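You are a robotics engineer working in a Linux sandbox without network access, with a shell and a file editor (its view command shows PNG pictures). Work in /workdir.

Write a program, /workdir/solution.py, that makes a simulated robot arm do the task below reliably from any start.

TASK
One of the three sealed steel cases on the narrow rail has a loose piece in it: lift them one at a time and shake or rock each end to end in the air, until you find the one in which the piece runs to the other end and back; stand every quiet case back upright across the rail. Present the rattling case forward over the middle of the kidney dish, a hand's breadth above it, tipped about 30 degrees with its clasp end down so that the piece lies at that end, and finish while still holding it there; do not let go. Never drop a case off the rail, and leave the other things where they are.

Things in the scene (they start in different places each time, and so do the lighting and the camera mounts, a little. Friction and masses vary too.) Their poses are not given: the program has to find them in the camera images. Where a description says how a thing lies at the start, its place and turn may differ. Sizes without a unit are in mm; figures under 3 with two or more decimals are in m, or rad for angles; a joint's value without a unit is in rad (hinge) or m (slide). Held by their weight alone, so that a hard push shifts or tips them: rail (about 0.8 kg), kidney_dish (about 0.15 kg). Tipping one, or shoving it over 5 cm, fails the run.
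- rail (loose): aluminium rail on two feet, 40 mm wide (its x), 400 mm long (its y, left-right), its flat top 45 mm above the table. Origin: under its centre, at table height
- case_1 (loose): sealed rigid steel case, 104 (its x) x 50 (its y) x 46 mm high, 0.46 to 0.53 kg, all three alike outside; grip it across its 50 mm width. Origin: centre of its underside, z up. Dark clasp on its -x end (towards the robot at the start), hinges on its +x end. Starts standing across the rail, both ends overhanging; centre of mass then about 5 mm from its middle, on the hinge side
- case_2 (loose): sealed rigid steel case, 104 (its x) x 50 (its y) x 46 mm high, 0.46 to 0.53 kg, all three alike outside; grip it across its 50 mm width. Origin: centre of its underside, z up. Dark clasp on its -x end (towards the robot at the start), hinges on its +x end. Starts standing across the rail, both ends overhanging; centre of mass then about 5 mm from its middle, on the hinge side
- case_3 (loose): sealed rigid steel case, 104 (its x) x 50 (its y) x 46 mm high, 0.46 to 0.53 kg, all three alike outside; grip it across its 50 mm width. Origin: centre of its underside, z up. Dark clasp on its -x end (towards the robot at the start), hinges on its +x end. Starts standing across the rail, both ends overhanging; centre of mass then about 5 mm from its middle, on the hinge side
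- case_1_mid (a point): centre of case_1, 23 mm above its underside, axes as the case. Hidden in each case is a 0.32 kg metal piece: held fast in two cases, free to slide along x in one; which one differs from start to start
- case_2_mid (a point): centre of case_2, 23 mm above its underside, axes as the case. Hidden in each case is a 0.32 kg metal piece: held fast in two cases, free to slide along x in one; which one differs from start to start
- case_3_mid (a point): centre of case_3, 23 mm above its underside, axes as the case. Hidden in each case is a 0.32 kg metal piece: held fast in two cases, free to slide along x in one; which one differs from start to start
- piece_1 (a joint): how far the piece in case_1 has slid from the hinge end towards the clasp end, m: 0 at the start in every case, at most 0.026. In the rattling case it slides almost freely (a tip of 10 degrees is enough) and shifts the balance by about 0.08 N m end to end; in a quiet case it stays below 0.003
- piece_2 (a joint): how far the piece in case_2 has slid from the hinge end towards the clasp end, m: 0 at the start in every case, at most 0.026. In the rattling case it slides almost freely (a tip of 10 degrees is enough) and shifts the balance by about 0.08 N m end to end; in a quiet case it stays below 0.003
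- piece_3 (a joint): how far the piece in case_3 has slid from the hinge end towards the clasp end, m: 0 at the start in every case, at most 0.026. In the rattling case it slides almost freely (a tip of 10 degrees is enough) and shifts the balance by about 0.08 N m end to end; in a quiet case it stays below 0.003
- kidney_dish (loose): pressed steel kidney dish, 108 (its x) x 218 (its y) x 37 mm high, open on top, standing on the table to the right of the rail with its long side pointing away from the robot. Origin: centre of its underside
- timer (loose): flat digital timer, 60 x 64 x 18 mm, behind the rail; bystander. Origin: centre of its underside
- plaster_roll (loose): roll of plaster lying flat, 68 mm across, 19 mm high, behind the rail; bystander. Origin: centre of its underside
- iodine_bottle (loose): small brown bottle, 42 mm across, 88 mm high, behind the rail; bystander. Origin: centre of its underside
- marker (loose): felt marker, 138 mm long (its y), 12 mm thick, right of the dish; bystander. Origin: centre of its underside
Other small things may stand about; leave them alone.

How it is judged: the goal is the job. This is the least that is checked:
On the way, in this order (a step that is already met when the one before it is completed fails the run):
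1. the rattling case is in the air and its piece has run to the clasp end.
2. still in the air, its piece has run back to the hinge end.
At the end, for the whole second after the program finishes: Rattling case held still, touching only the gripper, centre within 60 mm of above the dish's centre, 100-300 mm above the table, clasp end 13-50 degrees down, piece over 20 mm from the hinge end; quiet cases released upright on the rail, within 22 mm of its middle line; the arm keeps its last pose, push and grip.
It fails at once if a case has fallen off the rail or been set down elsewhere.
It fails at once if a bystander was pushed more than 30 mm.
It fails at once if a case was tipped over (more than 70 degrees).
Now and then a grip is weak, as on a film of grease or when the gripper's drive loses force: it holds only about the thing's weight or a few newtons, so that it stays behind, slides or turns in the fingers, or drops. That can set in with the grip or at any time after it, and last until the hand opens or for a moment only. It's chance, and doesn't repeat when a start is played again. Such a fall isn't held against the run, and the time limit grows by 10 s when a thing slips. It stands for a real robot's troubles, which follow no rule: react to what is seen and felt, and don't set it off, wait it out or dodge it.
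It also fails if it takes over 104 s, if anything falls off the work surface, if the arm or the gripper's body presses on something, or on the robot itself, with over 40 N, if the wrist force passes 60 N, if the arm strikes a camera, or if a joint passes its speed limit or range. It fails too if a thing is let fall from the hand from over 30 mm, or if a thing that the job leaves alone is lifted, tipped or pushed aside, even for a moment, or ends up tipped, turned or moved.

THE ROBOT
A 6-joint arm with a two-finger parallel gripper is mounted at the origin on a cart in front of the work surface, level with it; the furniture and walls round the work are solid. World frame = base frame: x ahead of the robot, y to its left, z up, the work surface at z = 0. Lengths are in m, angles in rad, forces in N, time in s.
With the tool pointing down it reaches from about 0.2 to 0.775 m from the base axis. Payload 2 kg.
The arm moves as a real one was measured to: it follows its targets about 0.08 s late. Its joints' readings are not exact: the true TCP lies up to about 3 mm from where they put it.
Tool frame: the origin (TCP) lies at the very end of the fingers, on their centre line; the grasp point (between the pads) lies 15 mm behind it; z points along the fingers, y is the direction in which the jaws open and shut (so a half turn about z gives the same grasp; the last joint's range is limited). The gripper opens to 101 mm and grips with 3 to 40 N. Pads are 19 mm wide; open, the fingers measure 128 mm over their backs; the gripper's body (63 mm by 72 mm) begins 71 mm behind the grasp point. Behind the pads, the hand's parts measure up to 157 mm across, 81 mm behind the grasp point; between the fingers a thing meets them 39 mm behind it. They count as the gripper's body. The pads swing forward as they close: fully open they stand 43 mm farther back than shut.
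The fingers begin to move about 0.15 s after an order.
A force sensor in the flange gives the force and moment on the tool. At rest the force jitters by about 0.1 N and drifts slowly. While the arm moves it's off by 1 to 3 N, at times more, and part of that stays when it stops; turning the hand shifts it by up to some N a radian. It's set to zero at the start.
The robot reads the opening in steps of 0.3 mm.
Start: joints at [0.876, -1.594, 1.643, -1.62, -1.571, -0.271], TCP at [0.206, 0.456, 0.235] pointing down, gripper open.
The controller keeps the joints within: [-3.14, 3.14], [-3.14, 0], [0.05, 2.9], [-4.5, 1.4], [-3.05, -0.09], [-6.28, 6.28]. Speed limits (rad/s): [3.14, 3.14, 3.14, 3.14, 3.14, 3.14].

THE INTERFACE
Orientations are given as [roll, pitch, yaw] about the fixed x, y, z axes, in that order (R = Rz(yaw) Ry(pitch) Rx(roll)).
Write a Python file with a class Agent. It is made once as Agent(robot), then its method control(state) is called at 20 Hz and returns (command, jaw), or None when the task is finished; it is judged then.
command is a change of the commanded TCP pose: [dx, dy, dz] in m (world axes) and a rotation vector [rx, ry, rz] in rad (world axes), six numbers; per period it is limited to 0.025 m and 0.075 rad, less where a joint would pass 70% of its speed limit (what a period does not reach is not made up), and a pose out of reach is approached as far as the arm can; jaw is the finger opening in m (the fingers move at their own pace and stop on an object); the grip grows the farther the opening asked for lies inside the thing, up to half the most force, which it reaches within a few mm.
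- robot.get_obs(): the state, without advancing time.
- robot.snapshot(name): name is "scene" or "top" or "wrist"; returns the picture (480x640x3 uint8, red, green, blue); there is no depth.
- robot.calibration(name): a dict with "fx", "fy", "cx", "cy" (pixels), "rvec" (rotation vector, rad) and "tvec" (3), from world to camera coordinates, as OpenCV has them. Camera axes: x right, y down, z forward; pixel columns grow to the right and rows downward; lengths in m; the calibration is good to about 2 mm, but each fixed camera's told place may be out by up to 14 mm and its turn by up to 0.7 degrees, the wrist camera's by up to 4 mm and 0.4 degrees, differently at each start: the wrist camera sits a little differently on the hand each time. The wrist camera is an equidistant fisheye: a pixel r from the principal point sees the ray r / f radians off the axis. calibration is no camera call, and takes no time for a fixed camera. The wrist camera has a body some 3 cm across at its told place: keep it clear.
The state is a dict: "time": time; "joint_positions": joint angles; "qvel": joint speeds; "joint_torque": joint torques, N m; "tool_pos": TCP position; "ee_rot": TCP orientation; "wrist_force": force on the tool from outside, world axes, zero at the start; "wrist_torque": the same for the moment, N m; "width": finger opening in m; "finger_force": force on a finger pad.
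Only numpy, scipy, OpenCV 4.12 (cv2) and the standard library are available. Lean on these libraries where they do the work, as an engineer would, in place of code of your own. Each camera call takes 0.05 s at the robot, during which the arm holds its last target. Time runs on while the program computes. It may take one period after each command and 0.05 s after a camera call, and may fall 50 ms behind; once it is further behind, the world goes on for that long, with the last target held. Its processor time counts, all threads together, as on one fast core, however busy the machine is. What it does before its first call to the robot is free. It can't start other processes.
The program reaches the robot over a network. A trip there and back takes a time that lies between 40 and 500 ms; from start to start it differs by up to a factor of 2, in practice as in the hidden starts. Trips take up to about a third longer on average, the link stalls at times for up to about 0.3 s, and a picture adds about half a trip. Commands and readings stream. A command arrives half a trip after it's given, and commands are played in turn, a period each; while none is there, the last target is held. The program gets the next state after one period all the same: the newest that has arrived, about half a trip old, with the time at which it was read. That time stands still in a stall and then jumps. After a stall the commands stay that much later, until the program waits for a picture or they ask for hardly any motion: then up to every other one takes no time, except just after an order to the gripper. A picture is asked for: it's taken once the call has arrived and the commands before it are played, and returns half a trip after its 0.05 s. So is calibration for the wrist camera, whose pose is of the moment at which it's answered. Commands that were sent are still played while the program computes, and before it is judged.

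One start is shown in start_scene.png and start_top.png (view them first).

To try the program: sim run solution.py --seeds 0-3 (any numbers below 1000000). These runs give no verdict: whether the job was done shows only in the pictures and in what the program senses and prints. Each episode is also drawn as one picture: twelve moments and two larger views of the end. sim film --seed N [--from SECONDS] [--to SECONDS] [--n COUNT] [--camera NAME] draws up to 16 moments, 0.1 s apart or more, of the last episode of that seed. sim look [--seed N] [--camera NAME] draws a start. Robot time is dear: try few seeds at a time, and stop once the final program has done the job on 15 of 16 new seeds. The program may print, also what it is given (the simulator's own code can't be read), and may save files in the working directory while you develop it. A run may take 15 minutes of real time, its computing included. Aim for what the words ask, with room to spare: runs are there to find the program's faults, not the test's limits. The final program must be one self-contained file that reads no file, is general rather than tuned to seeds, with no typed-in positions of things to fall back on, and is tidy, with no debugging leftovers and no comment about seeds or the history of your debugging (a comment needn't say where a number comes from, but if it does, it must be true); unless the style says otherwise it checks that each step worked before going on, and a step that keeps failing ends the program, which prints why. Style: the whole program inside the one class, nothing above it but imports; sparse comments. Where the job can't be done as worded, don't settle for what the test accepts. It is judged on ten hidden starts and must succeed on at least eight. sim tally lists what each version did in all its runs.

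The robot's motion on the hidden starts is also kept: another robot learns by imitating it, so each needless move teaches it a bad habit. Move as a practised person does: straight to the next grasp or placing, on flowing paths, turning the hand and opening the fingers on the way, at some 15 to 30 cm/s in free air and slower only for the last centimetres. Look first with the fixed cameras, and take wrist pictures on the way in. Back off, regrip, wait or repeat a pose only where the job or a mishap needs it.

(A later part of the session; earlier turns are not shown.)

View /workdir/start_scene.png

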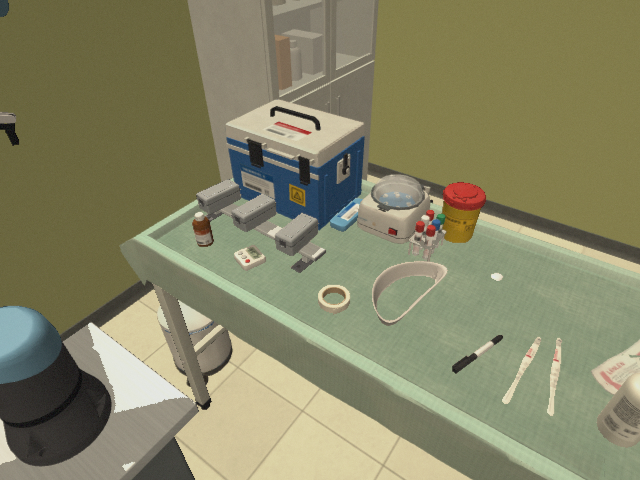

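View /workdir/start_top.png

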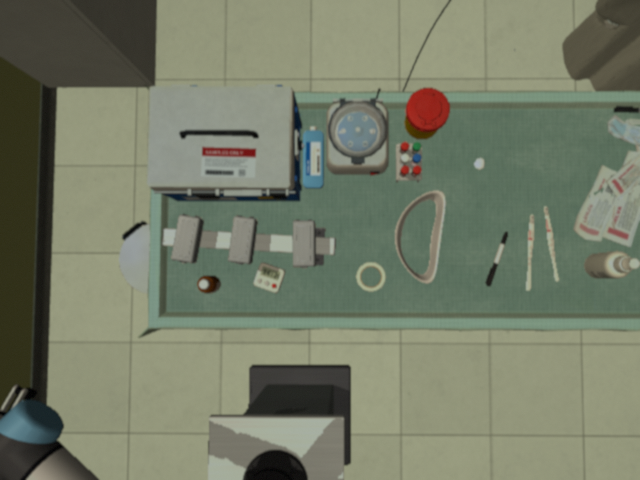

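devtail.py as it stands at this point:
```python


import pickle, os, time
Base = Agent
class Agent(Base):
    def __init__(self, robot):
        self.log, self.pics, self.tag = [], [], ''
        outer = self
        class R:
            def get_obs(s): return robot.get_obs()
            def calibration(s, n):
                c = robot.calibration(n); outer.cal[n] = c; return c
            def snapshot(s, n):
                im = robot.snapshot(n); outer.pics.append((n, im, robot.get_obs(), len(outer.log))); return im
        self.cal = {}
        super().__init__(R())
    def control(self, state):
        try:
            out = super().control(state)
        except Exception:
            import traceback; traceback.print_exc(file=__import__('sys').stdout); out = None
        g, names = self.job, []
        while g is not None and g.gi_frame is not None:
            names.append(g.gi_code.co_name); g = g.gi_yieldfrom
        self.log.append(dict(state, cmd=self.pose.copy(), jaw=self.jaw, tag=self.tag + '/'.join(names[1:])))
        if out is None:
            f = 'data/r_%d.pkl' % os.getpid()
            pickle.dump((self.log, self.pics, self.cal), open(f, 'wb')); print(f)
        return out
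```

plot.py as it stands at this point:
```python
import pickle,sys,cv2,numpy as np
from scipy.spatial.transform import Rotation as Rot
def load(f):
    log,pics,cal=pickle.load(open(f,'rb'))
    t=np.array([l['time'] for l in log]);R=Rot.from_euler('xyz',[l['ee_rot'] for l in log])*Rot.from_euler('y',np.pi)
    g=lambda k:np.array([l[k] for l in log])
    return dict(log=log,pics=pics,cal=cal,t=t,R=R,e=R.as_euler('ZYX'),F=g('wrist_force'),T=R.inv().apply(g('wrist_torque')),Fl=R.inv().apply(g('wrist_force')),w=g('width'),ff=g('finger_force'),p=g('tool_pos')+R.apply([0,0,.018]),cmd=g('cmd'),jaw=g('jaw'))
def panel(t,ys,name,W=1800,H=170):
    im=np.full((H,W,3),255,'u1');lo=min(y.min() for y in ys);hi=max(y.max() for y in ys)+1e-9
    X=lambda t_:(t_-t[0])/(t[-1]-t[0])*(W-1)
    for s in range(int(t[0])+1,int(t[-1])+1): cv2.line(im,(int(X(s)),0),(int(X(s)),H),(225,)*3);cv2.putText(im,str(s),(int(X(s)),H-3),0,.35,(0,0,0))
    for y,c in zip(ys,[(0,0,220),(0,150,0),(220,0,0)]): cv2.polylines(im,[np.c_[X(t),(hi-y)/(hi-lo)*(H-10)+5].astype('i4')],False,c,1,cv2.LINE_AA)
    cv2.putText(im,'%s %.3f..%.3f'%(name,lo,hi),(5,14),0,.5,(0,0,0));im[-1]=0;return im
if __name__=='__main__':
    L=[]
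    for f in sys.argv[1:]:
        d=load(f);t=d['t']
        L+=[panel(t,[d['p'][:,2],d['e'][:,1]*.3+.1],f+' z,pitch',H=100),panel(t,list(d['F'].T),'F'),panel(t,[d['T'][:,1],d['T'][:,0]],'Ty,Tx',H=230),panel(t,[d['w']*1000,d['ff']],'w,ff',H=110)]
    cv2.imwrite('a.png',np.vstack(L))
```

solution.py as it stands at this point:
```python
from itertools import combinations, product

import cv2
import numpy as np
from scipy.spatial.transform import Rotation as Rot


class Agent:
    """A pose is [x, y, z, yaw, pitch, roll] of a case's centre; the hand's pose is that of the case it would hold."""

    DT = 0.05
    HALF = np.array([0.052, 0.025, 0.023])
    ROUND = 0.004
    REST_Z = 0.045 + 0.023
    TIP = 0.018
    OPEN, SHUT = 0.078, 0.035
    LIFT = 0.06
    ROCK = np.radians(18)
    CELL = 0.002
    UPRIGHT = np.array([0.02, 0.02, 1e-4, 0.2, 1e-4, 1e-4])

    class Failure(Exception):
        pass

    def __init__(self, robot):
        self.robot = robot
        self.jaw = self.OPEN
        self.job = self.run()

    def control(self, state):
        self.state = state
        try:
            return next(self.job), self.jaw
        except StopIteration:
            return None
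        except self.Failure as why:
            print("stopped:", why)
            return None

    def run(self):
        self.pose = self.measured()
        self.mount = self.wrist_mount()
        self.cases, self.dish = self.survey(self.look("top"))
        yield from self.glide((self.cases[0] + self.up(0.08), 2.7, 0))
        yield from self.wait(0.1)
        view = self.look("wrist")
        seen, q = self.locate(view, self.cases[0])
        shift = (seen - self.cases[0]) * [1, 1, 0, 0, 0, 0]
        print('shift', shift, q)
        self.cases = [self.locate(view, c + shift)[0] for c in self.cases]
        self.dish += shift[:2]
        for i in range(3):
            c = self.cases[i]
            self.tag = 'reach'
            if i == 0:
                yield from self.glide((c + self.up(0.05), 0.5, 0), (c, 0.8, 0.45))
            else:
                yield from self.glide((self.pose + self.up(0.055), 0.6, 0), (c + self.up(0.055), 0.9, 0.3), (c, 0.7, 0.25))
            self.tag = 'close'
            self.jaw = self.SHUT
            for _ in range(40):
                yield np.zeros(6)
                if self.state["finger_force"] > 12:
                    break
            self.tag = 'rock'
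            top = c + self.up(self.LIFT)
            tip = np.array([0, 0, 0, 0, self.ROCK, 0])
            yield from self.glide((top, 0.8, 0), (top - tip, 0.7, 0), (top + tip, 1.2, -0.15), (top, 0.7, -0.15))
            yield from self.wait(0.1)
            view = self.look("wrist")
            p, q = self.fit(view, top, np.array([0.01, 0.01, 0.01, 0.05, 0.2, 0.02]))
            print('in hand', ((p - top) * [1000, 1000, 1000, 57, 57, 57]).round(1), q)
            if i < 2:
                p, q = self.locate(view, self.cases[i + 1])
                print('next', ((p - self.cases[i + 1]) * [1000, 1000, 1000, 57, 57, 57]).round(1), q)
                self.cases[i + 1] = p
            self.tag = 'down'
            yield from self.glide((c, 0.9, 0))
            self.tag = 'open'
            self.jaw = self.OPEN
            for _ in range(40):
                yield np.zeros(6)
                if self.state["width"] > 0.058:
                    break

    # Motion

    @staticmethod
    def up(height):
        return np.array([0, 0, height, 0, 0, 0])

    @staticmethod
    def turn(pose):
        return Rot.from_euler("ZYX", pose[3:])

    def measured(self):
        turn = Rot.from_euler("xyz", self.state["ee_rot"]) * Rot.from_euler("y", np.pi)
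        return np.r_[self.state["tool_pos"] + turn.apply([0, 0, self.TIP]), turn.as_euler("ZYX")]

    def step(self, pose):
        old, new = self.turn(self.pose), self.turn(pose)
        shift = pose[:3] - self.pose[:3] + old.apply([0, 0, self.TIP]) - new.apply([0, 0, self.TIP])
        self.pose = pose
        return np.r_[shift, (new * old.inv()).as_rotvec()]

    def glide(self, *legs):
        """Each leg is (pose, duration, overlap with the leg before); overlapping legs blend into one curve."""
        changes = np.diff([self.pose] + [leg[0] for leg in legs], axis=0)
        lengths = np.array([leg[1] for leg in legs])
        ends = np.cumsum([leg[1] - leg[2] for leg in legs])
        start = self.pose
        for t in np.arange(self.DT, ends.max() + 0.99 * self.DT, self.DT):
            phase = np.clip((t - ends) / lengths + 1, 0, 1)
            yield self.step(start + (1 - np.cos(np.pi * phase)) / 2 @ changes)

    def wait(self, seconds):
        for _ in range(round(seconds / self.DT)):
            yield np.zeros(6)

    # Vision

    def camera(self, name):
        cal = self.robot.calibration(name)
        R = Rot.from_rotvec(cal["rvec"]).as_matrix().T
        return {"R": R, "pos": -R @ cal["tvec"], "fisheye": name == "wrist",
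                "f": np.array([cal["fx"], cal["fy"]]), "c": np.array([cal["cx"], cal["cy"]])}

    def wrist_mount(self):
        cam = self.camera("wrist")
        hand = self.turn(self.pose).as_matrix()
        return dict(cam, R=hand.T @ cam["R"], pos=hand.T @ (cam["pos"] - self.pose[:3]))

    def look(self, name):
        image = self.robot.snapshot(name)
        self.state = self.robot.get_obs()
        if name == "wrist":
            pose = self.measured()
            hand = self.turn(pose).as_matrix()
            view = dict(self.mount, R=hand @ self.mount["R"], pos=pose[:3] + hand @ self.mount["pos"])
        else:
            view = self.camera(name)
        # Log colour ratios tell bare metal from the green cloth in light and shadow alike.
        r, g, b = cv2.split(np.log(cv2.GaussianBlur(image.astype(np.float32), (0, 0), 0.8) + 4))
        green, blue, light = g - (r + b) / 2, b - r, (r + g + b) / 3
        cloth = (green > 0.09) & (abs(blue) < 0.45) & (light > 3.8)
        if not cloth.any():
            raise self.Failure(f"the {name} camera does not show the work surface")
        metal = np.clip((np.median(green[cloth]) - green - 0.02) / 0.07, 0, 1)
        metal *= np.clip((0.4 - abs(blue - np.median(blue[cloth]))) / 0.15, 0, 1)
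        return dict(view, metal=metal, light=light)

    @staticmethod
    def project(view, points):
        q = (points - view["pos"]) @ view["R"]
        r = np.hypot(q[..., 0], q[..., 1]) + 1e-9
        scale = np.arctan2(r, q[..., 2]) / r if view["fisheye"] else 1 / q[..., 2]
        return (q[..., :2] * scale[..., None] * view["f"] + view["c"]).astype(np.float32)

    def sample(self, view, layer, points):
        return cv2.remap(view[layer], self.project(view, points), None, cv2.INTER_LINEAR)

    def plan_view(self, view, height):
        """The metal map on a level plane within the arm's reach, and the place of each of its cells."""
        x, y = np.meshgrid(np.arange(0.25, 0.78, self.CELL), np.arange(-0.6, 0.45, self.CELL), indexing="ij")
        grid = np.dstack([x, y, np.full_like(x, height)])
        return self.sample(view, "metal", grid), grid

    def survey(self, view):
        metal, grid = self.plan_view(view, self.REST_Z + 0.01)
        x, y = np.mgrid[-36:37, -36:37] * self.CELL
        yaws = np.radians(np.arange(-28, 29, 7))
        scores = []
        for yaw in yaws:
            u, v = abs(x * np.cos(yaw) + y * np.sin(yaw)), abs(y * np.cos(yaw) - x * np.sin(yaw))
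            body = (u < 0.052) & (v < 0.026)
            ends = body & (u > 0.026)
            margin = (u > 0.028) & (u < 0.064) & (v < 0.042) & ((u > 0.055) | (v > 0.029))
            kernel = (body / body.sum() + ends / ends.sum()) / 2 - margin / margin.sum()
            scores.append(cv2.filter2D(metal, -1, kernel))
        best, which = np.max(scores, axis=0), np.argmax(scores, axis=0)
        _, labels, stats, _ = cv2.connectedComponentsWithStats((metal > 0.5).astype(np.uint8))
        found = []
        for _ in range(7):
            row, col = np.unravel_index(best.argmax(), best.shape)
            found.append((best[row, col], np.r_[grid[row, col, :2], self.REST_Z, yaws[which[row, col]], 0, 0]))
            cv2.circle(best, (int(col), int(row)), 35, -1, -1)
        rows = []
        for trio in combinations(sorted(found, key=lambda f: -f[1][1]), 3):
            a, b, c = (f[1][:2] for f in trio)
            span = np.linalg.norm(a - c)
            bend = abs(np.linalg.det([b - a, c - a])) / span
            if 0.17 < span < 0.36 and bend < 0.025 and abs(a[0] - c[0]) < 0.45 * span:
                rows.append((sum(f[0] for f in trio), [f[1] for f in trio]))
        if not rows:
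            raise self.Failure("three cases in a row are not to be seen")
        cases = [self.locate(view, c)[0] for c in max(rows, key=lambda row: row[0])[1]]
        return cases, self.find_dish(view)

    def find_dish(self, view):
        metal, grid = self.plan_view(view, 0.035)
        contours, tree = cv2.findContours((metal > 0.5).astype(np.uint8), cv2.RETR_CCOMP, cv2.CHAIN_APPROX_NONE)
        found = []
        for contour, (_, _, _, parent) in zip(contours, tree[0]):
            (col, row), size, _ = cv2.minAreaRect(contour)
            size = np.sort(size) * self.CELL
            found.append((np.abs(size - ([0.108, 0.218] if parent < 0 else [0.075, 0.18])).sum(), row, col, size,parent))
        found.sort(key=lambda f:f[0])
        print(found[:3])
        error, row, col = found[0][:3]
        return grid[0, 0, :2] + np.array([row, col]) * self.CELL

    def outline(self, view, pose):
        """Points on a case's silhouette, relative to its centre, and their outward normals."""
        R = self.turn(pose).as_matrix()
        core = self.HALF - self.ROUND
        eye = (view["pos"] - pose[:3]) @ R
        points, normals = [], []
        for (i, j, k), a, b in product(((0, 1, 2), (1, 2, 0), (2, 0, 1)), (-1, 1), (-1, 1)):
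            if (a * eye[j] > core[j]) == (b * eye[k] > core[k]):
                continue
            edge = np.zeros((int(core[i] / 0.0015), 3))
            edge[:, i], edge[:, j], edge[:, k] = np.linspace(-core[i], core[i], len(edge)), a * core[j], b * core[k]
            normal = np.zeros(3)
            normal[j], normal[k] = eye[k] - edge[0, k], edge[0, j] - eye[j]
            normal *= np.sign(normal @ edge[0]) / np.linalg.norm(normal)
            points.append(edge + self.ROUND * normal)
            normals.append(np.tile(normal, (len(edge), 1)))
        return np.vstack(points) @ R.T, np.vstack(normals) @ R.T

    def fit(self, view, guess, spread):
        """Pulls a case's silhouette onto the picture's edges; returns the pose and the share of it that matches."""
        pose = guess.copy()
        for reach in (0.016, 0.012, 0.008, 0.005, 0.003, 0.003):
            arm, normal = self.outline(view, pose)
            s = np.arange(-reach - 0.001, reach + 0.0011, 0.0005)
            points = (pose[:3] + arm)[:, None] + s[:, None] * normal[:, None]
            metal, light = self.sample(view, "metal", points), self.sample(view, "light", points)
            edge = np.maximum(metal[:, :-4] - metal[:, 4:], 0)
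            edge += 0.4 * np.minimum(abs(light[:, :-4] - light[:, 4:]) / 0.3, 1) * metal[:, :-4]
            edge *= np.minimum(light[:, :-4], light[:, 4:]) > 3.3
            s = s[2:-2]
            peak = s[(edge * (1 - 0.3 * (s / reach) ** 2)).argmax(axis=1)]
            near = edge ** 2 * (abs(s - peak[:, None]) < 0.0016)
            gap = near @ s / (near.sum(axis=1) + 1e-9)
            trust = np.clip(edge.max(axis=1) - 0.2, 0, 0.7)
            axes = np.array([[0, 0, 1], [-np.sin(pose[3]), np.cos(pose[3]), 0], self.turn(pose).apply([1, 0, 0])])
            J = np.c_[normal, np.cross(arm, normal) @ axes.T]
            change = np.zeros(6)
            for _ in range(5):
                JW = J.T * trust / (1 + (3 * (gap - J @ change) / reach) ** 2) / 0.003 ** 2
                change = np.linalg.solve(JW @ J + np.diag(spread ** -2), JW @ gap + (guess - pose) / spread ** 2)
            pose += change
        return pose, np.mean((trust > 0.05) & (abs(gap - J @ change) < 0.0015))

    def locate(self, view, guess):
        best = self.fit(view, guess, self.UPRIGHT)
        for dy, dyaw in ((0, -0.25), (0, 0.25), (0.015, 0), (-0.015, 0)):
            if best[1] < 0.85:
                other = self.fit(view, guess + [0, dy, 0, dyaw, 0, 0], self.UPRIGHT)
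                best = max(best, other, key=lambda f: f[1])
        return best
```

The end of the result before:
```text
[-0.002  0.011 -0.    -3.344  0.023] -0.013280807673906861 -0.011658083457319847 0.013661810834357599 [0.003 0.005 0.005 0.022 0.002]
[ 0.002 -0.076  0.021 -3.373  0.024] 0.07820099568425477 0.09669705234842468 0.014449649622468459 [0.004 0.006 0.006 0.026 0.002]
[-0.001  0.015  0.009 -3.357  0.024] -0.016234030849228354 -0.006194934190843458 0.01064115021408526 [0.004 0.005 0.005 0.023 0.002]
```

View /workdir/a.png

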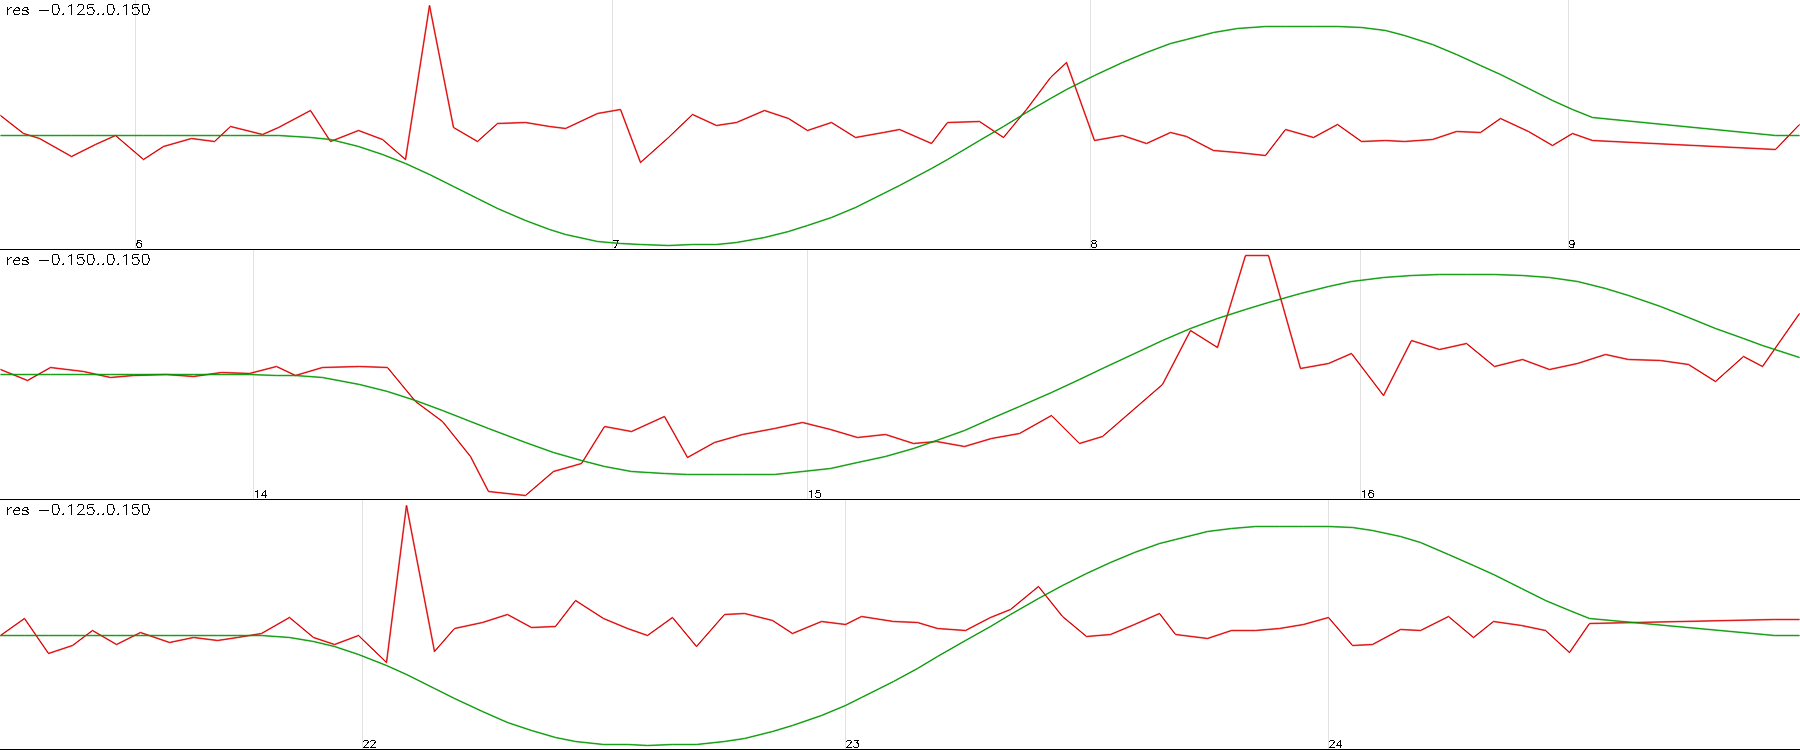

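```bash
cd /workdir; python3 - <<'E'
old=open('solution.py').read()
vision=old[old.index("    # Vision"):]
head='''from itertools import combinations, product
from types import SimpleNamespace

import cv2
import numpy as np
from scipy.interpolate import make_smoothing_spline
from scipy.optimize import least_squares
from scipy.spatial.transform import Rotation as Rot


class Agent:
    """Rocks the cases in turn, feels the loose piece in the wrist moment and presents that case over the dish.

    A pose is [x, y, z, yaw, pitch, roll] of a case's centre; negative pitch is clasp end down.
    The hand's pose is that of a case gripped squarely, with the wrist camera over the clasp end.
    """

    DT = 0.05
    HALF = np.array([0.052, 0.025, 0.023])
    ROUND = 0.004
    REST_Z = 0.045 + 0.023
    TIP = 0.018
    OPEN, SHUT = 0.078, 0.038
    FIRM = 10.0
    LIFT = 0.06
    ROCK = np.radians(17)
    SHOW_Z, SHOW_PITCH = 0.17, np.radians(-30)
    PITCH_RANGE = (-0.6, 0.2)
    TRIES = 7
    CELL = 0.002
    # How far a fit may stray from its guess.
    UPRIGHT = np.array([0.02, 0.02, 1e-4, 0.2, 1e-4, 1e-4])
    LEANING = np.array([0.02, 0.02, 0.01, 0.2, 0.3, 0.05])
    PINCHED = np.array([0.01, 0.01, 0.01, 0.05, 0.2, 0.02])

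    class Failure(Exception):
        pass

    class Slip(Exception):
        pass

    def __init__(self, robot):
        self.robot = robot
        self.jaw = self.OPEN
        self.grip = None
        self.speed = np.zeros(6)
        self.history = []
        self.job = self.run()

    def control(self, state):
        self.note(state)
        try:
            return next(self.job), self.jaw
        except StopIteration:
            return None
        except self.Failure as why:
            print("stopped:", why)
            return None

    def note(self, state):
        self.state = state
        if not self.history or state["time"] > self.history[-1]["time"]:
            self.history.append(state)

    # The job

    def run(self):
        self.pose = self.measured(self.state)
        self.mount = self.wrist_mount()
        view = self.look("top")
        rough, self.dish = self.find_cases(view), self.find_dish(view)
        yield from self.glide((rough[0] + self.up(0.08), 2.6, 0))
        view = yield from self.wrist_look()
        seen, match = self.locate(view, rough[0], wide=True)
        if match < 0.6:
            raise self.Failure("the wrist camera does not find the first case")
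        shift = (seen - rough[0]) * [1, 1, 0, 0, 0, 0]
        self.dish += shift[:2]
        self.cases = [SimpleNamespace(home=p + shift, pose=p + shift, known=False, rattles=None, touched=False)
                      for p in rough]
        self.update_cases(view)
        for _ in range(2):
            for case in self.cases:
                case.rattles = None
                yield from self.handle(case)
                if case.rattles:
                    return
        raise self.Failure("none of the cases rattles")

    def handle(self, case):
        """Ends with the case held over the dish if it rattles, and standing on the rail if not."""
        for _ in range(self.TRIES):
            try:
                if self.grip:
                    yield from self.rescue(case)
                if not case.known:
                    yield from self.find_again(case)
                if case.rattles is False and self.on_rail(case, 0.008):
                    return
                yield from self.grasp(case)
                if case.rattles is None and self.on_rail(case, 0.012):
                    yield from self.test(case)
                else:
                    yield from self.lift()
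                if case.rattles:
                    yield from self.present()
                    return
                yield from self.put_back(case)
                if case.rattles is False and case.known:
                    return
            except self.Slip as what:
                print(f"{self.state['time']:.1f} s: {what}")
        raise self.Failure("the case keeps slipping")

    def on_rail(self, case, margin):
        off = self.relative(case.home, case.pose)
        return abs(off[0]) < margin and abs(off[1]) < 0.025 and abs(off[2]) < 0.005 and abs(off[3]) < 0.35

    def grasp(self, case):
        hand = case.pose.copy()
        hand[4] = np.clip(hand[4], *self.PITCH_RANGE)
        fallen = hand[2] < self.REST_Z - 0.005
        if fallen:
            hand[2] += 0.006 + 0.015 * abs(hand[4] - case.pose[4])
        case.touched, case.known = True, False
        yield from self.glide(*self.route(hand, self.REST_Z + 0.05, 0.05 if fallen else 0.1),
                              watch=self.watch_path(self.force()))
        unloaded = self.force()
        self.jaw = self.SHUT
        yield from self.wait(0.2)
        view = self.look("wrist")
        held = self.relative(hand, case.pose)
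        seen = self.fit(view, self.compose(view["hand"], held), self.PINCHED)[0]
        firm = yield from self.until(lambda: self.state["finger_force"] > self.FIRM, 1.2)
        if not firm or not 0.044 < self.state["width"] < 0.054:
            yield from self.release()
            raise self.Slip("no firm grip on the case")
        self.grip = SimpleNamespace(held=held, seen=self.relative(view["hand"], seen), moved=fallen,
                                    width=self.state["width"], z=hand[2], unloaded=unloaded)

    def lift(self):
        top = self.pose.copy()
        top[2] = self.REST_Z + self.LIFT
        yield from self.glide((top, 0.8 * (top[2] - self.pose[2]) / self.LIFT, 0), watch=self.watch_lift)

    def test(self, case):
        top = self.pose + self.up(self.LIFT)
        # Swinging about a point above the case keeps the piece over the rail and the hand clear of things beyond.
        swing = self.ROCK * np.array([-0.03 * np.cos(top[3]), -0.03 * np.sin(top[3]), 0, 0, 1, 0])
        first = len(self.history)
        yield from self.glide((top, 0.8, 0), (top - swing, 0.75, 0.1), (top + swing, 1.2, 0), (top, 0.75, 0),
                              watch=self.watch_lift)
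        view = yield from self.wrist_look()
        self.update_cases(view)
        if self.has_slid(view):
            raise self.Slip("the case has slid in the fingers")
        shift = self.balance_shift(self.history[first:])
        print(f"{self.state['time']:.1f} s: balance shift {shift:.3f} N m")
        if abs(shift - 0.04) > 0.01:
            case.rattles = bool(shift > 0.04)

    def balance_shift(self, states):
        """The step in the moment between clasp end down and hinge end down that tilt and inertia do not explain."""
        poses = np.array([self.measured(s) for s in states])
        time, pitch = np.array([s["time"] for s in states]), poses[:, 4]
        moment = np.array([s["wrist_torque"] for s in states]) @ [-np.sin(self.pose[3]), np.cos(self.pose[3]), 0]
        inertia = make_smoothing_spline(time, pitch, lam=1e-4).derivative(2)(time)
        low, high = time[pitch.argmin()], time[pitch.argmax()]
        before = (time < low) & (pitch > -0.06) & (poses[:, 2] > self.grip.z + 0.005)
        at_clasp = (time > low - 0.1) & (time < high) & (pitch < 0.06)
        at_hinge = time > high - 0.1
        used = before | at_clasp | at_hinge
        A, b = np.c_[before, at_clasp, at_hinge, np.sin(pitch), inertia][used], moment[used]
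        x = least_squares(lambda x: A @ x - b, np.linalg.lstsq(A, b)[0], loss="soft_l1", f_scale=0.02).x
        print('rock', x.round(3), before.sum(), at_clasp.sum(), at_hinge.sum())
        return x[2] - x[1]

    def present(self):
        goal = np.r_[self.dish, self.SHOW_Z, 0, self.SHOW_PITCH, 0]
        hand = self.hand_for(goal)
        time = 0.7 + np.linalg.norm(hand[:2] - self.pose[:2]) / 0.27
        raised = self.pose + self.up(hand[2] - self.pose[2])
        yield from self.glide((raised, 0.7, 0), (np.r_[hand[:4], self.pose[4:]], time, 0.65), (hand, 1.1, 1.0),
                              watch=self.watch_hold)
        for _ in range(3):
            view = yield from self.wrist_look()
            if not self.has_slid(view):
                return
            yield from self.glide((self.hand_for(goal), 0.8, 0), watch=self.watch_hold)
        raise self.Slip("the case keeps sliding in the fingers")

    def put_back(self, case):
        hand = self.hand_for(case.home)
        hand[4], hand[5] = np.clip(hand[4], *self.PITCH_RANGE), 0
        placed = self.compose(hand, self.grip.held)
        hand[:3] += case.home[:3] - placed[:3]
        hand[2] += 0.02 * np.tan(abs(placed[4])) + self.HALF[2] * (1 / np.cos(placed[4]) - 1)
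        hand[2] += 0.003 if self.grip.moved else 0.0008
        yield from self.glide(*self.route(hand, hand[2] + self.LIFT, 0.08), watch=self.watch_hold)
        case.pose, case.known = case.home.copy(), not self.grip.moved
        yield from self.release()

    def release(self):
        self.jaw, self.grip = self.OPEN, None
        if not (yield from self.until(lambda: self.state["width"] > 0.056, 2.0)):
            raise self.Failure("the fingers do not open")

    # Mishaps

    def force(self):
        return np.median([s["wrist_force"] for s in self.history[-4:]], axis=0)

    def dropped(self):
        return self.state["width"] < self.grip.width - 0.003

    def watch_hold(self):
        if self.dropped():
            raise self.Slip("the case has left the fingers")

    def watch_lift(self):
        self.watch_hold()
        if max(s["finger_force"] for s in self.history[-2:]) < self.FIRM:
            raise self.Slip("the grip has gone weak")
        risen = self.measured(self.history[-4])[2] - self.grip.z
        if 0.002 < risen < 0.04 and self.force()[2] > self.grip.unloaded[2] - 2.0:
            raise self.Slip("the case does not come along")

    def watch_path(self, free):
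        def watch():
            if self.state["wrist_force"][2] - free[2] > 12:
                raise self.Slip("the fingers have met something")
        return watch

    def has_slid(self, view):
        """Compares the case's place in the hand with the last picture of it, and keeps track of it."""
        self.watch_hold()
        grip = self.grip
        last = self.compose(view["hand"], grip.seen)
        pose, match = self.fit(view, last, self.PINCHED)
        change = self.relative(last, pose)
        print('in hand', (change * [1000, 1000, 1000, 57, 57, 57]).round(1), round(match, 2))
        if match > 0.45 and np.all(abs(change[[0, 2, 4]]) < [0.003, 0.0025, 0.06]):
            return False
        for drop, pitch in product((0, 0.012, 0.024), np.arange(-0.75, 0.8, 0.25)):
            other = self.fit(view, self.compose(view["hand"], np.array([0, 0, -drop, 0, pitch, 0])), self.PINCHED)
            if other[1] > match + 0.02:
                pose, match = other
        seen = self.relative(view["hand"], pose)
        change = (seen - grip.seen) * [1, 0, 1, 0, 1, 0]
        print('in hand wide', (change * [1000, 1000, 1000, 57, 57, 57]).round(1), round(match, 2))
        if np.all(abs(change[[0, 2, 4]]) < [0.003, 0.0025, 0.06]):
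            return False
        grip.held, grip.seen, grip.moved = grip.held + change, seen, True
        return True

    def rescue(self, case):
        """Stands a loosely held case back on the rail, or opens the hand if it is empty."""
        level = np.r_[self.pose[:2], max(self.pose[2], self.REST_Z + self.LIFT), self.pose[3], 0, 0]
        case.pose[:2] = self.measured(self.state)[:2]
        if self.dropped():
            self.jaw, self.grip = self.OPEN, None
        yield from self.move(level)
        if self.grip:
            view = yield from self.wrist_look()
            if self.dropped():
                yield from self.release()
            else:
                self.has_slid(view)
                yield from self.put_back(case)

    def find_again(self, case):
        near = case.pose
        yaw = case.home[3]
        yield from self.glide(*self.route(np.r_[near[:2], self.REST_Z + self.LIFT, yaw, 0, 0], self.REST_Z + self.LIFT, 0.15))
        view = yield from self.wrist_look()
        pose, match = self.locate(view, np.r_[near[:2], self.REST_Z, yaw, 0, 0], wide=True)
        print('again', pose.round(3), match)
        if match < 0.75:
            yield from self.move(self.pose + self.up(0.08))
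            view = yield from self.wrist_look()
            pose, spread = self.search(view, self.pose, [c.pose for c in self.cases if c is not case])
            yield from self.move(np.r_[pose[:2], self.REST_Z + self.LIFT, pose[3], 0, 0])
            view = yield from self.wrist_look()
            pose, match = self.fit(view, pose, spread)
            print('searched', pose.round(3), match)
            if match < 0.5:
                raise self.Slip("the case is not to be seen")
        case.pose, case.known = pose, True
        if not case.touched:
            case.home = pose.copy()
        self.update_cases(view)

    def update_cases(self, view):
        for case in self.cases:
            if not case.touched:
                pose, match = self.locate(view, case.pose)
                print('  update', ((pose - case.pose) * [1000, 1000, 1000, 57, 57, 57]).round(1), round(match, 2))
                case.known = match > 0.6
                if case.known:
                    case.pose, case.home = pose, pose.copy()

    # Motion

    @staticmethod
    def up(height):
        return np.array([0, 0, height, 0, 0, 0])

    @staticmethod
    def turn(pose):
        return Rot.from_euler("ZYX", pose[3:])

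    def compose(self, frame, pose):
        turn = self.turn(frame)
        return np.r_[frame[:3] + turn.apply(pose[:3]), (turn * self.turn(pose)).as_euler("ZYX")]

    def relative(self, frame, pose):
        back = self.turn(frame).inv()
        return np.r_[back.apply(pose[:3] - frame[:3]), (back * self.turn(pose)).as_euler("ZYX")]

    def hand_for(self, pose):
        return self.compose(pose, self.relative(self.grip.held, np.zeros(6)))

    def measured(self, state):
        turn = Rot.from_euler("xyz", state["ee_rot"]) * Rot.from_euler("y", np.pi)
        return np.r_[state["tool_pos"] + turn.apply([0, 0, self.TIP]), turn.as_euler("ZYX")]

    def step(self, pose):
        old, new = self.turn(self.pose), self.turn(pose)
        shift = pose[:3] - self.pose[:3] + old.apply([0, 0, self.TIP]) - new.apply([0, 0, self.TIP])
        self.pose, self.speed = pose, (pose - self.pose) / self.DT
        return np.r_[shift, (new * old.inv()).as_rotvec()]

    def glide(self, *legs, watch=None):
        """Each leg is (pose, duration, overlap with the leg before); overlapping legs blend into one curve."""
        start = self.pose
        changes = np.diff([start] + [leg[0] for leg in legs], axis=0)
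        lengths = np.array([leg[1] for leg in legs])
        ends = np.cumsum([leg[1] - leg[2] for leg in legs])
        for t in np.arange(self.DT, ends.max() + 0.99 * self.DT, self.DT):
            phase = np.clip((t - ends) / lengths + 1, 0, 1)
            yield self.step(start + (1 - np.cos(np.pi * phase)) / 2 @ changes)
            if watch:
                watch()

    @staticmethod
    def duration(a, b, speed=0.2):
        return 0.3 + max(np.linalg.norm(b[:3] - a[:3]) / speed, np.linalg.norm(b[3:] - a[3:]) / 0.8)

    def move(self, pose):
        yield from self.glide((pose, self.duration(self.pose, pose), 0))

    def route(self, goal, clear, landing):
        """Legs that rise to a clear height, cross over and come down on the goal at the landing speed."""
        if np.linalg.norm(goal[:2] - self.pose[:2]) < 0.001 and np.linalg.norm(goal[3:] - self.pose[3:]) < 0.02:
            return [(goal, self.duration(self.pose, goal, landing), 0)] if abs(goal[2] - self.pose[2]) > 0.001 else []
        legs, start = [], self.pose
        if start[2] < clear - 0.005:
            start = start + self.up(clear - start[2])
            legs.append((start, self.duration(self.pose, start), 0))
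        over = goal + self.up(start[2] - goal[2])
        across = self.duration(start, over)
        legs.append((over, across, 0.22 if legs else 0))
        down = self.duration(over, goal, landing)
        legs.append((goal, down, min(0.35, across, down)))
        return legs

    def wait(self, seconds):
        for _ in range(round(seconds / self.DT)):
            yield np.zeros(6)

    def until(self, condition, seconds):
        for _ in range(round(seconds / self.DT)):
            if condition():
                return True
            yield np.zeros(6)
        return False

'''
a=vision.index("    def look(");b=vision.index("        # Log colour")
vision=vision[:a]+'''    def wrist_look(self):
        yield from self.wait(0.1)
        return self.look("wrist")

    def look(self, name):
        image = self.robot.snapshot(name)
        self.note(self.robot.get_obs())
        if name == "wrist":
            hand = self.measured(self.state)
            R = self.turn(hand).as_matrix()
            view = dict(self.mount, R=R @ self.mount["R"], pos=hand[:3] + R @ self.mount["pos"], hand=hand)
        else:
            view = self.camera(name)
'''+vision[b:]
vision=vision.replace("def survey(","def find_cases(").replace('''        _, labels, stats, _ = cv2.connectedComponentsWithStats((metal > 0.5).astype(np.uint8))
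''','').replace('''        cases = [self.locate(view, c)[0] for c in max(rows, key=lambda row: row[0])[1]]
        return cases, self.find_dish(view)
''','''        return [self.locate(view, pose)[0] for pose in max(rows, key=lambda row: row[0])[1]]
''')
a=vision.index("        found = []\n        for contour");b=vision.index("    def outline")
vision=vision[:a]+'''        found = []
        for contour, links in zip(contours, tree[0]):
            # The dish shows as a ring; its inner edge serves when something touches the outer one.
            expected = [0.108, 0.218] if links[3] < 0 else [0.075, 0.178]
            (col, row), size, _ = cv2.minAreaRect(contour)
            found.append((np.abs(np.sort(size) * self.CELL - expected).sum(), row, col))
        error, row, col = min(found)
        if error > 0.04:
            raise self.Failure("the kidney dish is not to be seen")
        return grid[0, 0, :2] + np.array([row, col]) * self.CELL

'''+vision[b:]
a=vision.index("    def locate(")
vision=vision[:a]+'''    def locate(self, view, guess, wide=False):
        best = self.fit(view, guess, self.UPRIGHT)
        starts = [(0, 0, -0.25), (0, 0, 0.25)]
        if wide:
            starts += [(x, y, 0) for x, y in product((0, -0.02, 0.02), repeat=2) if x or y]
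        for x, y, yaw in starts:
            if best[1] < 0.8:
                best = max(best, self.fit(view, guess + [x, y, 0, yaw, 0, 0], self.UPRIGHT), key=lambda f: f[1])
        return best

    def search(self, view, near, others):
        """Finds a fallen case standing on the rail or the table, or leaning on something."""
        rests = [(self.REST_Z, 0), (self.HALF[2], 0)] + [(0.045, -0.5), (0.045, 0.5), (0.054, -0.85), (0.054, 0.85)]
        cells = np.arange(-1.5, 2) * 0.063
        offsets = np.c_[np.mgrid[-4:5, -4:5].reshape(2, -1).T * 0.007, np.zeros(81)]
        found = []
        for (z, pitch), yaw, x, y in product(rests, np.radians(np.arange(-90, 90, 15)), cells, cells):
            pose = np.array([near[0] + x, near[1] + y, z, near[3] + yaw, pitch, 0])
            arm, normal = self.outline(view, pose)
            rim, across = pose[:3] + offsets[:, None] + arm[::4], 0.005 * normal[::4]
            inside, outside = self.sample(view, "metal", rim - across), self.sample(view, "metal", rim + across)
            score = (inside * (1 - 0.7 * outside)).mean(axis=1)
            pose[:3] += offsets[score.argmax()]
            if all(np.linalg.norm(pose[:2] - other[:2]) > 0.045 for other in others):
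                found.append((score.max(), pose))
        fits = []
        for _, guess in sorted(found, key=lambda f: -f[0])[:40]:
            spread = self.LEANING if guess[4] else self.UPRIGHT
            pose, match = self.fit(view, guess, spread)
            if all(np.linalg.norm(pose[:2] - other[:2]) > 0.045 for other in others):
                fits.append((match - (0.06 if guess[4] else 0), pose, spread))
        print('search', [(round(f[0], 2), f[1].round(3)) for f in sorted(fits, key=lambda f: -f[0])[:3]])
        return max(fits, key=lambda f: f[0])[1:]
'''
open('solution.py','w').write(head+vision)
E
cat > devtail.py <<'E'


import pickle, os, sys
Base = Agent
class Agent(Base):
    def __init__(self, robot):
        self.path = 'data/r_%d.pkl' % os.getpid(); print(self.path)
        self.f = open(self.path, 'wb'); self.n = 0
        outer = self
        class R:
            def get_obs(s): return robot.get_obs()
            def calibration(s, n):
                c = robot.calibration(n); outer.save(('cal', n, c)); return c
            def snapshot(s, n):
                im = robot.snapshot(n); outer.save(('pic', n, im, robot.get_obs(), outer.n)); return im
        super().__init__(R())
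    def save(self, x):
        pickle.dump(x, self.f); self.f.flush()
    def tamper(self, out, names):
        return out
    def control(self, state):
        try:
            out = super().control(state)
        except Exception:
            import traceback; traceback.print_exc(file=sys.stdout); out = None
        g, names = self.job, []
        while g is not None and g.gi_frame is not None:
            names.append(g.gi_code.co_name); g = g.gi_yieldfrom
        self.n += 1
        self.save(('log', dict(state, cmd=self.pose.copy(), jaw=self.jaw, tag='/'.join(names[1:]))))
        return out and self.tamper(out, names)
E
python3 - <<'E'
s=open('/workdir/plot.py').read()
s=s.replace("    log,pics,cal=pickle.load(open(f,'rb'))\n","""    log,pics,cal=[],[],{};h=open(f,'rb')
    while True:
        try: x=pickle.load(h)
        except Exception: break
        if x[0]=='log': log.append(x[1])
        elif x[0]=='pic': pics.append(x[1:])
        else: cal[x[1]]=x[2]
""").replace("H=230","H=110").replace("H=170","H=130")
open('/workdir/plot.py','w').write(s)
E
rm data/r_*; cat solution.py devtail.py > dev.py; sim run dev.py --seeds 0-5 | cut -c1-260
```

```text
seed 0: ran (20.82 s, 0.4 s of it while the program computed)
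  peaks (forces smoothed over 0.04 s; joint_speed as a share of its limit): {'wrist_N': 5.74, 'joint_speed': 0.5}
  printed:
    data/r_1411.pkl
      update [-0.  -0.   0.   1.1  0.  -0. ] 0.83
      update [ 1.  -1.8  0.   0.6 -0.  -0. ] 0.91
      update [ 1.7 -3.3  0.  -1.8 -0.  -0. ] 0.5
      update [ 0.3  0.1  0.   0.  -0.  -0. ] 0.93
      update [ 2.1 -2.3  0.  -4.2  0.  -0. ] 0.37
    in hand [ 1.   2.1  0.2 -0.6  4.1 -0.1] 0.49
    in hand wide [ 1.9  0.  -6.6  0.   4.  -0. ] 0.74
    8.9 s: the case has slid in the fingers
    in hand [-0.1 -0.1  2.1  0.1  4.  -0.1] 0.69
    in hand wide [ 0.1 -0.   0.3  0.   0.8  0. ] 0.72
    again [ 0.517  0.197  0.068 -0.214 -0.    -0.   ] 0.8706896551724138
      update [-0.4  0.1  0.   0.  -0.  -0. ] 0.92
      update [ 1.7 -2.4  0.  -3.5 -0.  -0. ] 0.36
      update [ 0.7 -0.4  0.   0.  -0.  -0. ] 0.96
      update [ 2.4 -2.8  0.  -3.8 -0.  -0. ] 0.38
    in hand [ 0.1  1.8  0.1 -0.5  0.6 -0.1] 0.61
    rock [ 0.2    0.193  0.226 -3.422  0.011] 15 15 14
    17.9 s: balance shift 0.032 N m
    Traceback (most recent call last):
      File "/workdir/dev.py", line 571, in control
        out = super().control(state)
      File "/workdir/dev.py", line 53, in control
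        return next(self.job), self.jaw
               ~~~~^^^^^^^^^^
      File "/workdir/dev.py", line 85, in run
        yield from self.handle(case)
      File "/workdir/dev.py", line 100, in handle
        yield from self.grasp(case)
      File "/workdir/dev.py", line 126, in grasp
        yield from self.glide(*self.route(hand, self.REST_Z + 0.05, 0.05 if fallen else 0.1),
      File "/workdir/dev.py", line 339, in glide
        for t in np.arange(self.DT, ends.max() + 0.99 * self.DT, self.DT):
                                    ~~~~~~~~^^
    ValueError: zero-size array to reduction operation maximum which has no identity
seed 1: ran (21.24 s, 0.2 s of it while the program computed)
  peaks (forces smoothed over 0.04 s; joint_speed as a share of its limit): {'wrist_N': 6.29, 'joint_speed': 0.56}
  printed:
    data/r_1414.pkl
      update [ 0. -0. -0. -0. -0. -0.] 0.91
      update [ 0.2 -1.1 -0.  -1.   0.  -0. ] 0.97
      update [-0.1 -2.3 -0.   0.4  0.  -0. ] 0.72
      update [-0.2  0.4 -0.  -0.   0.  -0. ] 0.97
      update [-0.1  0.3  0.  -0.1  0.  -0. ] 0.72
    in hand [-0.  -2.1  0.3  0.6 -0.7  0. ] 0.63
    rock [-0.007  0.007  0.013 -3.399  0.014] 15 16 15
    9.3 s: balance shift 0.006 N m
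      update [-0.8  2.9 -0.   0.   0.  -0. ] 0.97
    in hand [-0.1 -4.1  0.2  0.3 -0.7  0. ] 0.69
    rock [ 3.000e-03 -7.400e-02  2.700e-02 -3.378e+00  1.400e-02] 15 16 15
    17.0 s: balance shift 0.101 N m
    in hand [-0.1 -4.3 -0.6  0.  -0.1  0. ] 0.65
seed 2: ran (20.57 s, 0.15 s of it while the program computed)
  peaks (forces smoothed over 0.04 s; joint_speed as a share of its limit): {'wrist_N': 7.1, 'joint_speed': 0.51}
  printed:
    data/r_1416.pkl
      update [-0.  -0.   0.  -0.3  0.  -0. ] 0.84
      update [-0.2  1.3 -0.   0.3  0.  -0. ] 0.95
      update [-0.6  1.9 -0.  -0.5  0.   0. ] 0.8
      update [ 0.4 -0.1 -0.   0.   0.  -0. ] 0.95
      update [ 0.1 -0.2 -0.   0.2  0.   0. ] 0.76
    in hand [ 2.7  2.3 -2.   0.4  2.4 -0.1] 0.7
    rock [-1.000e-03 -2.000e-03 -6.000e-03 -3.293e+00  1.400e-02] 15 15 16
    8.9 s: balance shift -0.004 N m
      update [ 1.   1.2 -0.  -0.2  0.  -0. ] 0.91
    in hand [-0.2  0.6 -1.1 -0.  -1.7 -0. ] 0.71
    rock [ 0.005 -0.079  0.007 -3.245  0.016] 15 15 16
    16.5 s: balance shift 0.085 N m
    in hand [-0.5  0.4 -0.5  0.1  0.2  0.1] 0.65
seed 3: ran (13.74 s, 0.14 s of it while the program computed)
  peaks (forces smoothed over 0.04 s; joint_speed as a share of its limit): {'wrist_N': 7.52, 'joint_speed': 0.53}
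  printed:
    data/r_1417.pkl
      update [-0.   0.   0.   0.4 -0.  -0. ] 0.94
      update [ 0.2 -0.8  0.  -0.6 -0.  -0. ] 0.94
      update [-0.2 -2.6  0.  -0.4  0.  -0. ] 0.88
      update [ 0.2 -0.4  0.  -0.1 -0.  -0. ] 0.91
      update [ 0.3 -0.3  0.  -0.5  0.  -0. ] 0.72
    in hand [-0.   0.2 -0.   0.  -0.9  0. ] 0.63
    rock [ 0.04  -0.03   0.057 -3.277  0.013] 15 15 14
    9.2 s: balance shift 0.086 N m
    in hand [-0.   0.2 -0.3  0.1 -1.   0.1] 0.66
seed 4: ran (13.66 s, 0.13 s of it while the program computed)
  peaks (forces smoothed over 0.04 s; joint_speed as a share of its limit): {'wrist_N': 7.46, 'joint_speed': 0.5}
  printed:
    data/r_1444.pkl
      update [ 0.  -0.  -0.   1.2  0.   0. ] 0.95
      update [ 1.3 -0.4 -0.   0.4  0.  -0. ] 0.88
      update [ 2.8 -1.8 -0.   0.8  0.   0. ] 0.97
      update [-0.2  0.  -0.   0.2  0.  -0. ] 0.98
      update [-0.3  0.3 -0.  -0.1  0.   0. ] 0.81
    in hand [-0.4  0.7  0.6  0.1 -1.2  0. ] 0.64
    rock [-0.112 -0.212 -0.094 -3.381  0.01 ] 16 15 15
    9.2 s: balance shift 0.118 N m
    in hand [-0.3  0.6  0.1  0.1 -1.4  0.1] 0.67
seed 5: ran (13.34 s, 0.12 s of it while the program computed)
  peaks (forces smoothed over 0.04 s; joint_speed as a share of its limit): {'wrist_N': 7.72, 'joint_speed': 0.53}
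  printed:
    data/r_1452.pkl
      update [-0.   0.  -0.   0.8 -0.   0. ] 0.89
      update [ 1.   0.3 -0.   0.   0.  -0. ] 0.84
      update [ 1.  -0.6 -0.   1.5  0.   0. ] 0.89
      update [-0.3  0.1 -0.   0.3  0.  -0. ] 0.95
      update [-0.6  0.2 -0.  -0.1  0.   0. ] 0.85
    in hand [ 0.2  1.7 -0.7 -0.2 -1.  -0. ] 0.58
    rock [ 0.051 -0.046  0.077 -3.779  0.012] 15 15 16
    8.9 s: balance shift 0.123 N m
    in hand [-0.3  0.9  0.  -0.4 -2.1 -0.3] 0.54
seed 0 drawn, picture: /workdir/pics/film_20_0.png
seed 1 drawn, picture: /workdir/pics/film_20_1.png
seed 2 drawn, picture: /workdir/pics/film_20_2.png
seed 3 drawn, picture: /workdir/pics/film_20_3.png
seed 4 drawn, picture: /workdir/pics/film_20_4.png
seed 5 drawn, picture: /workdir/pics/film_20_5.png
6 run
```

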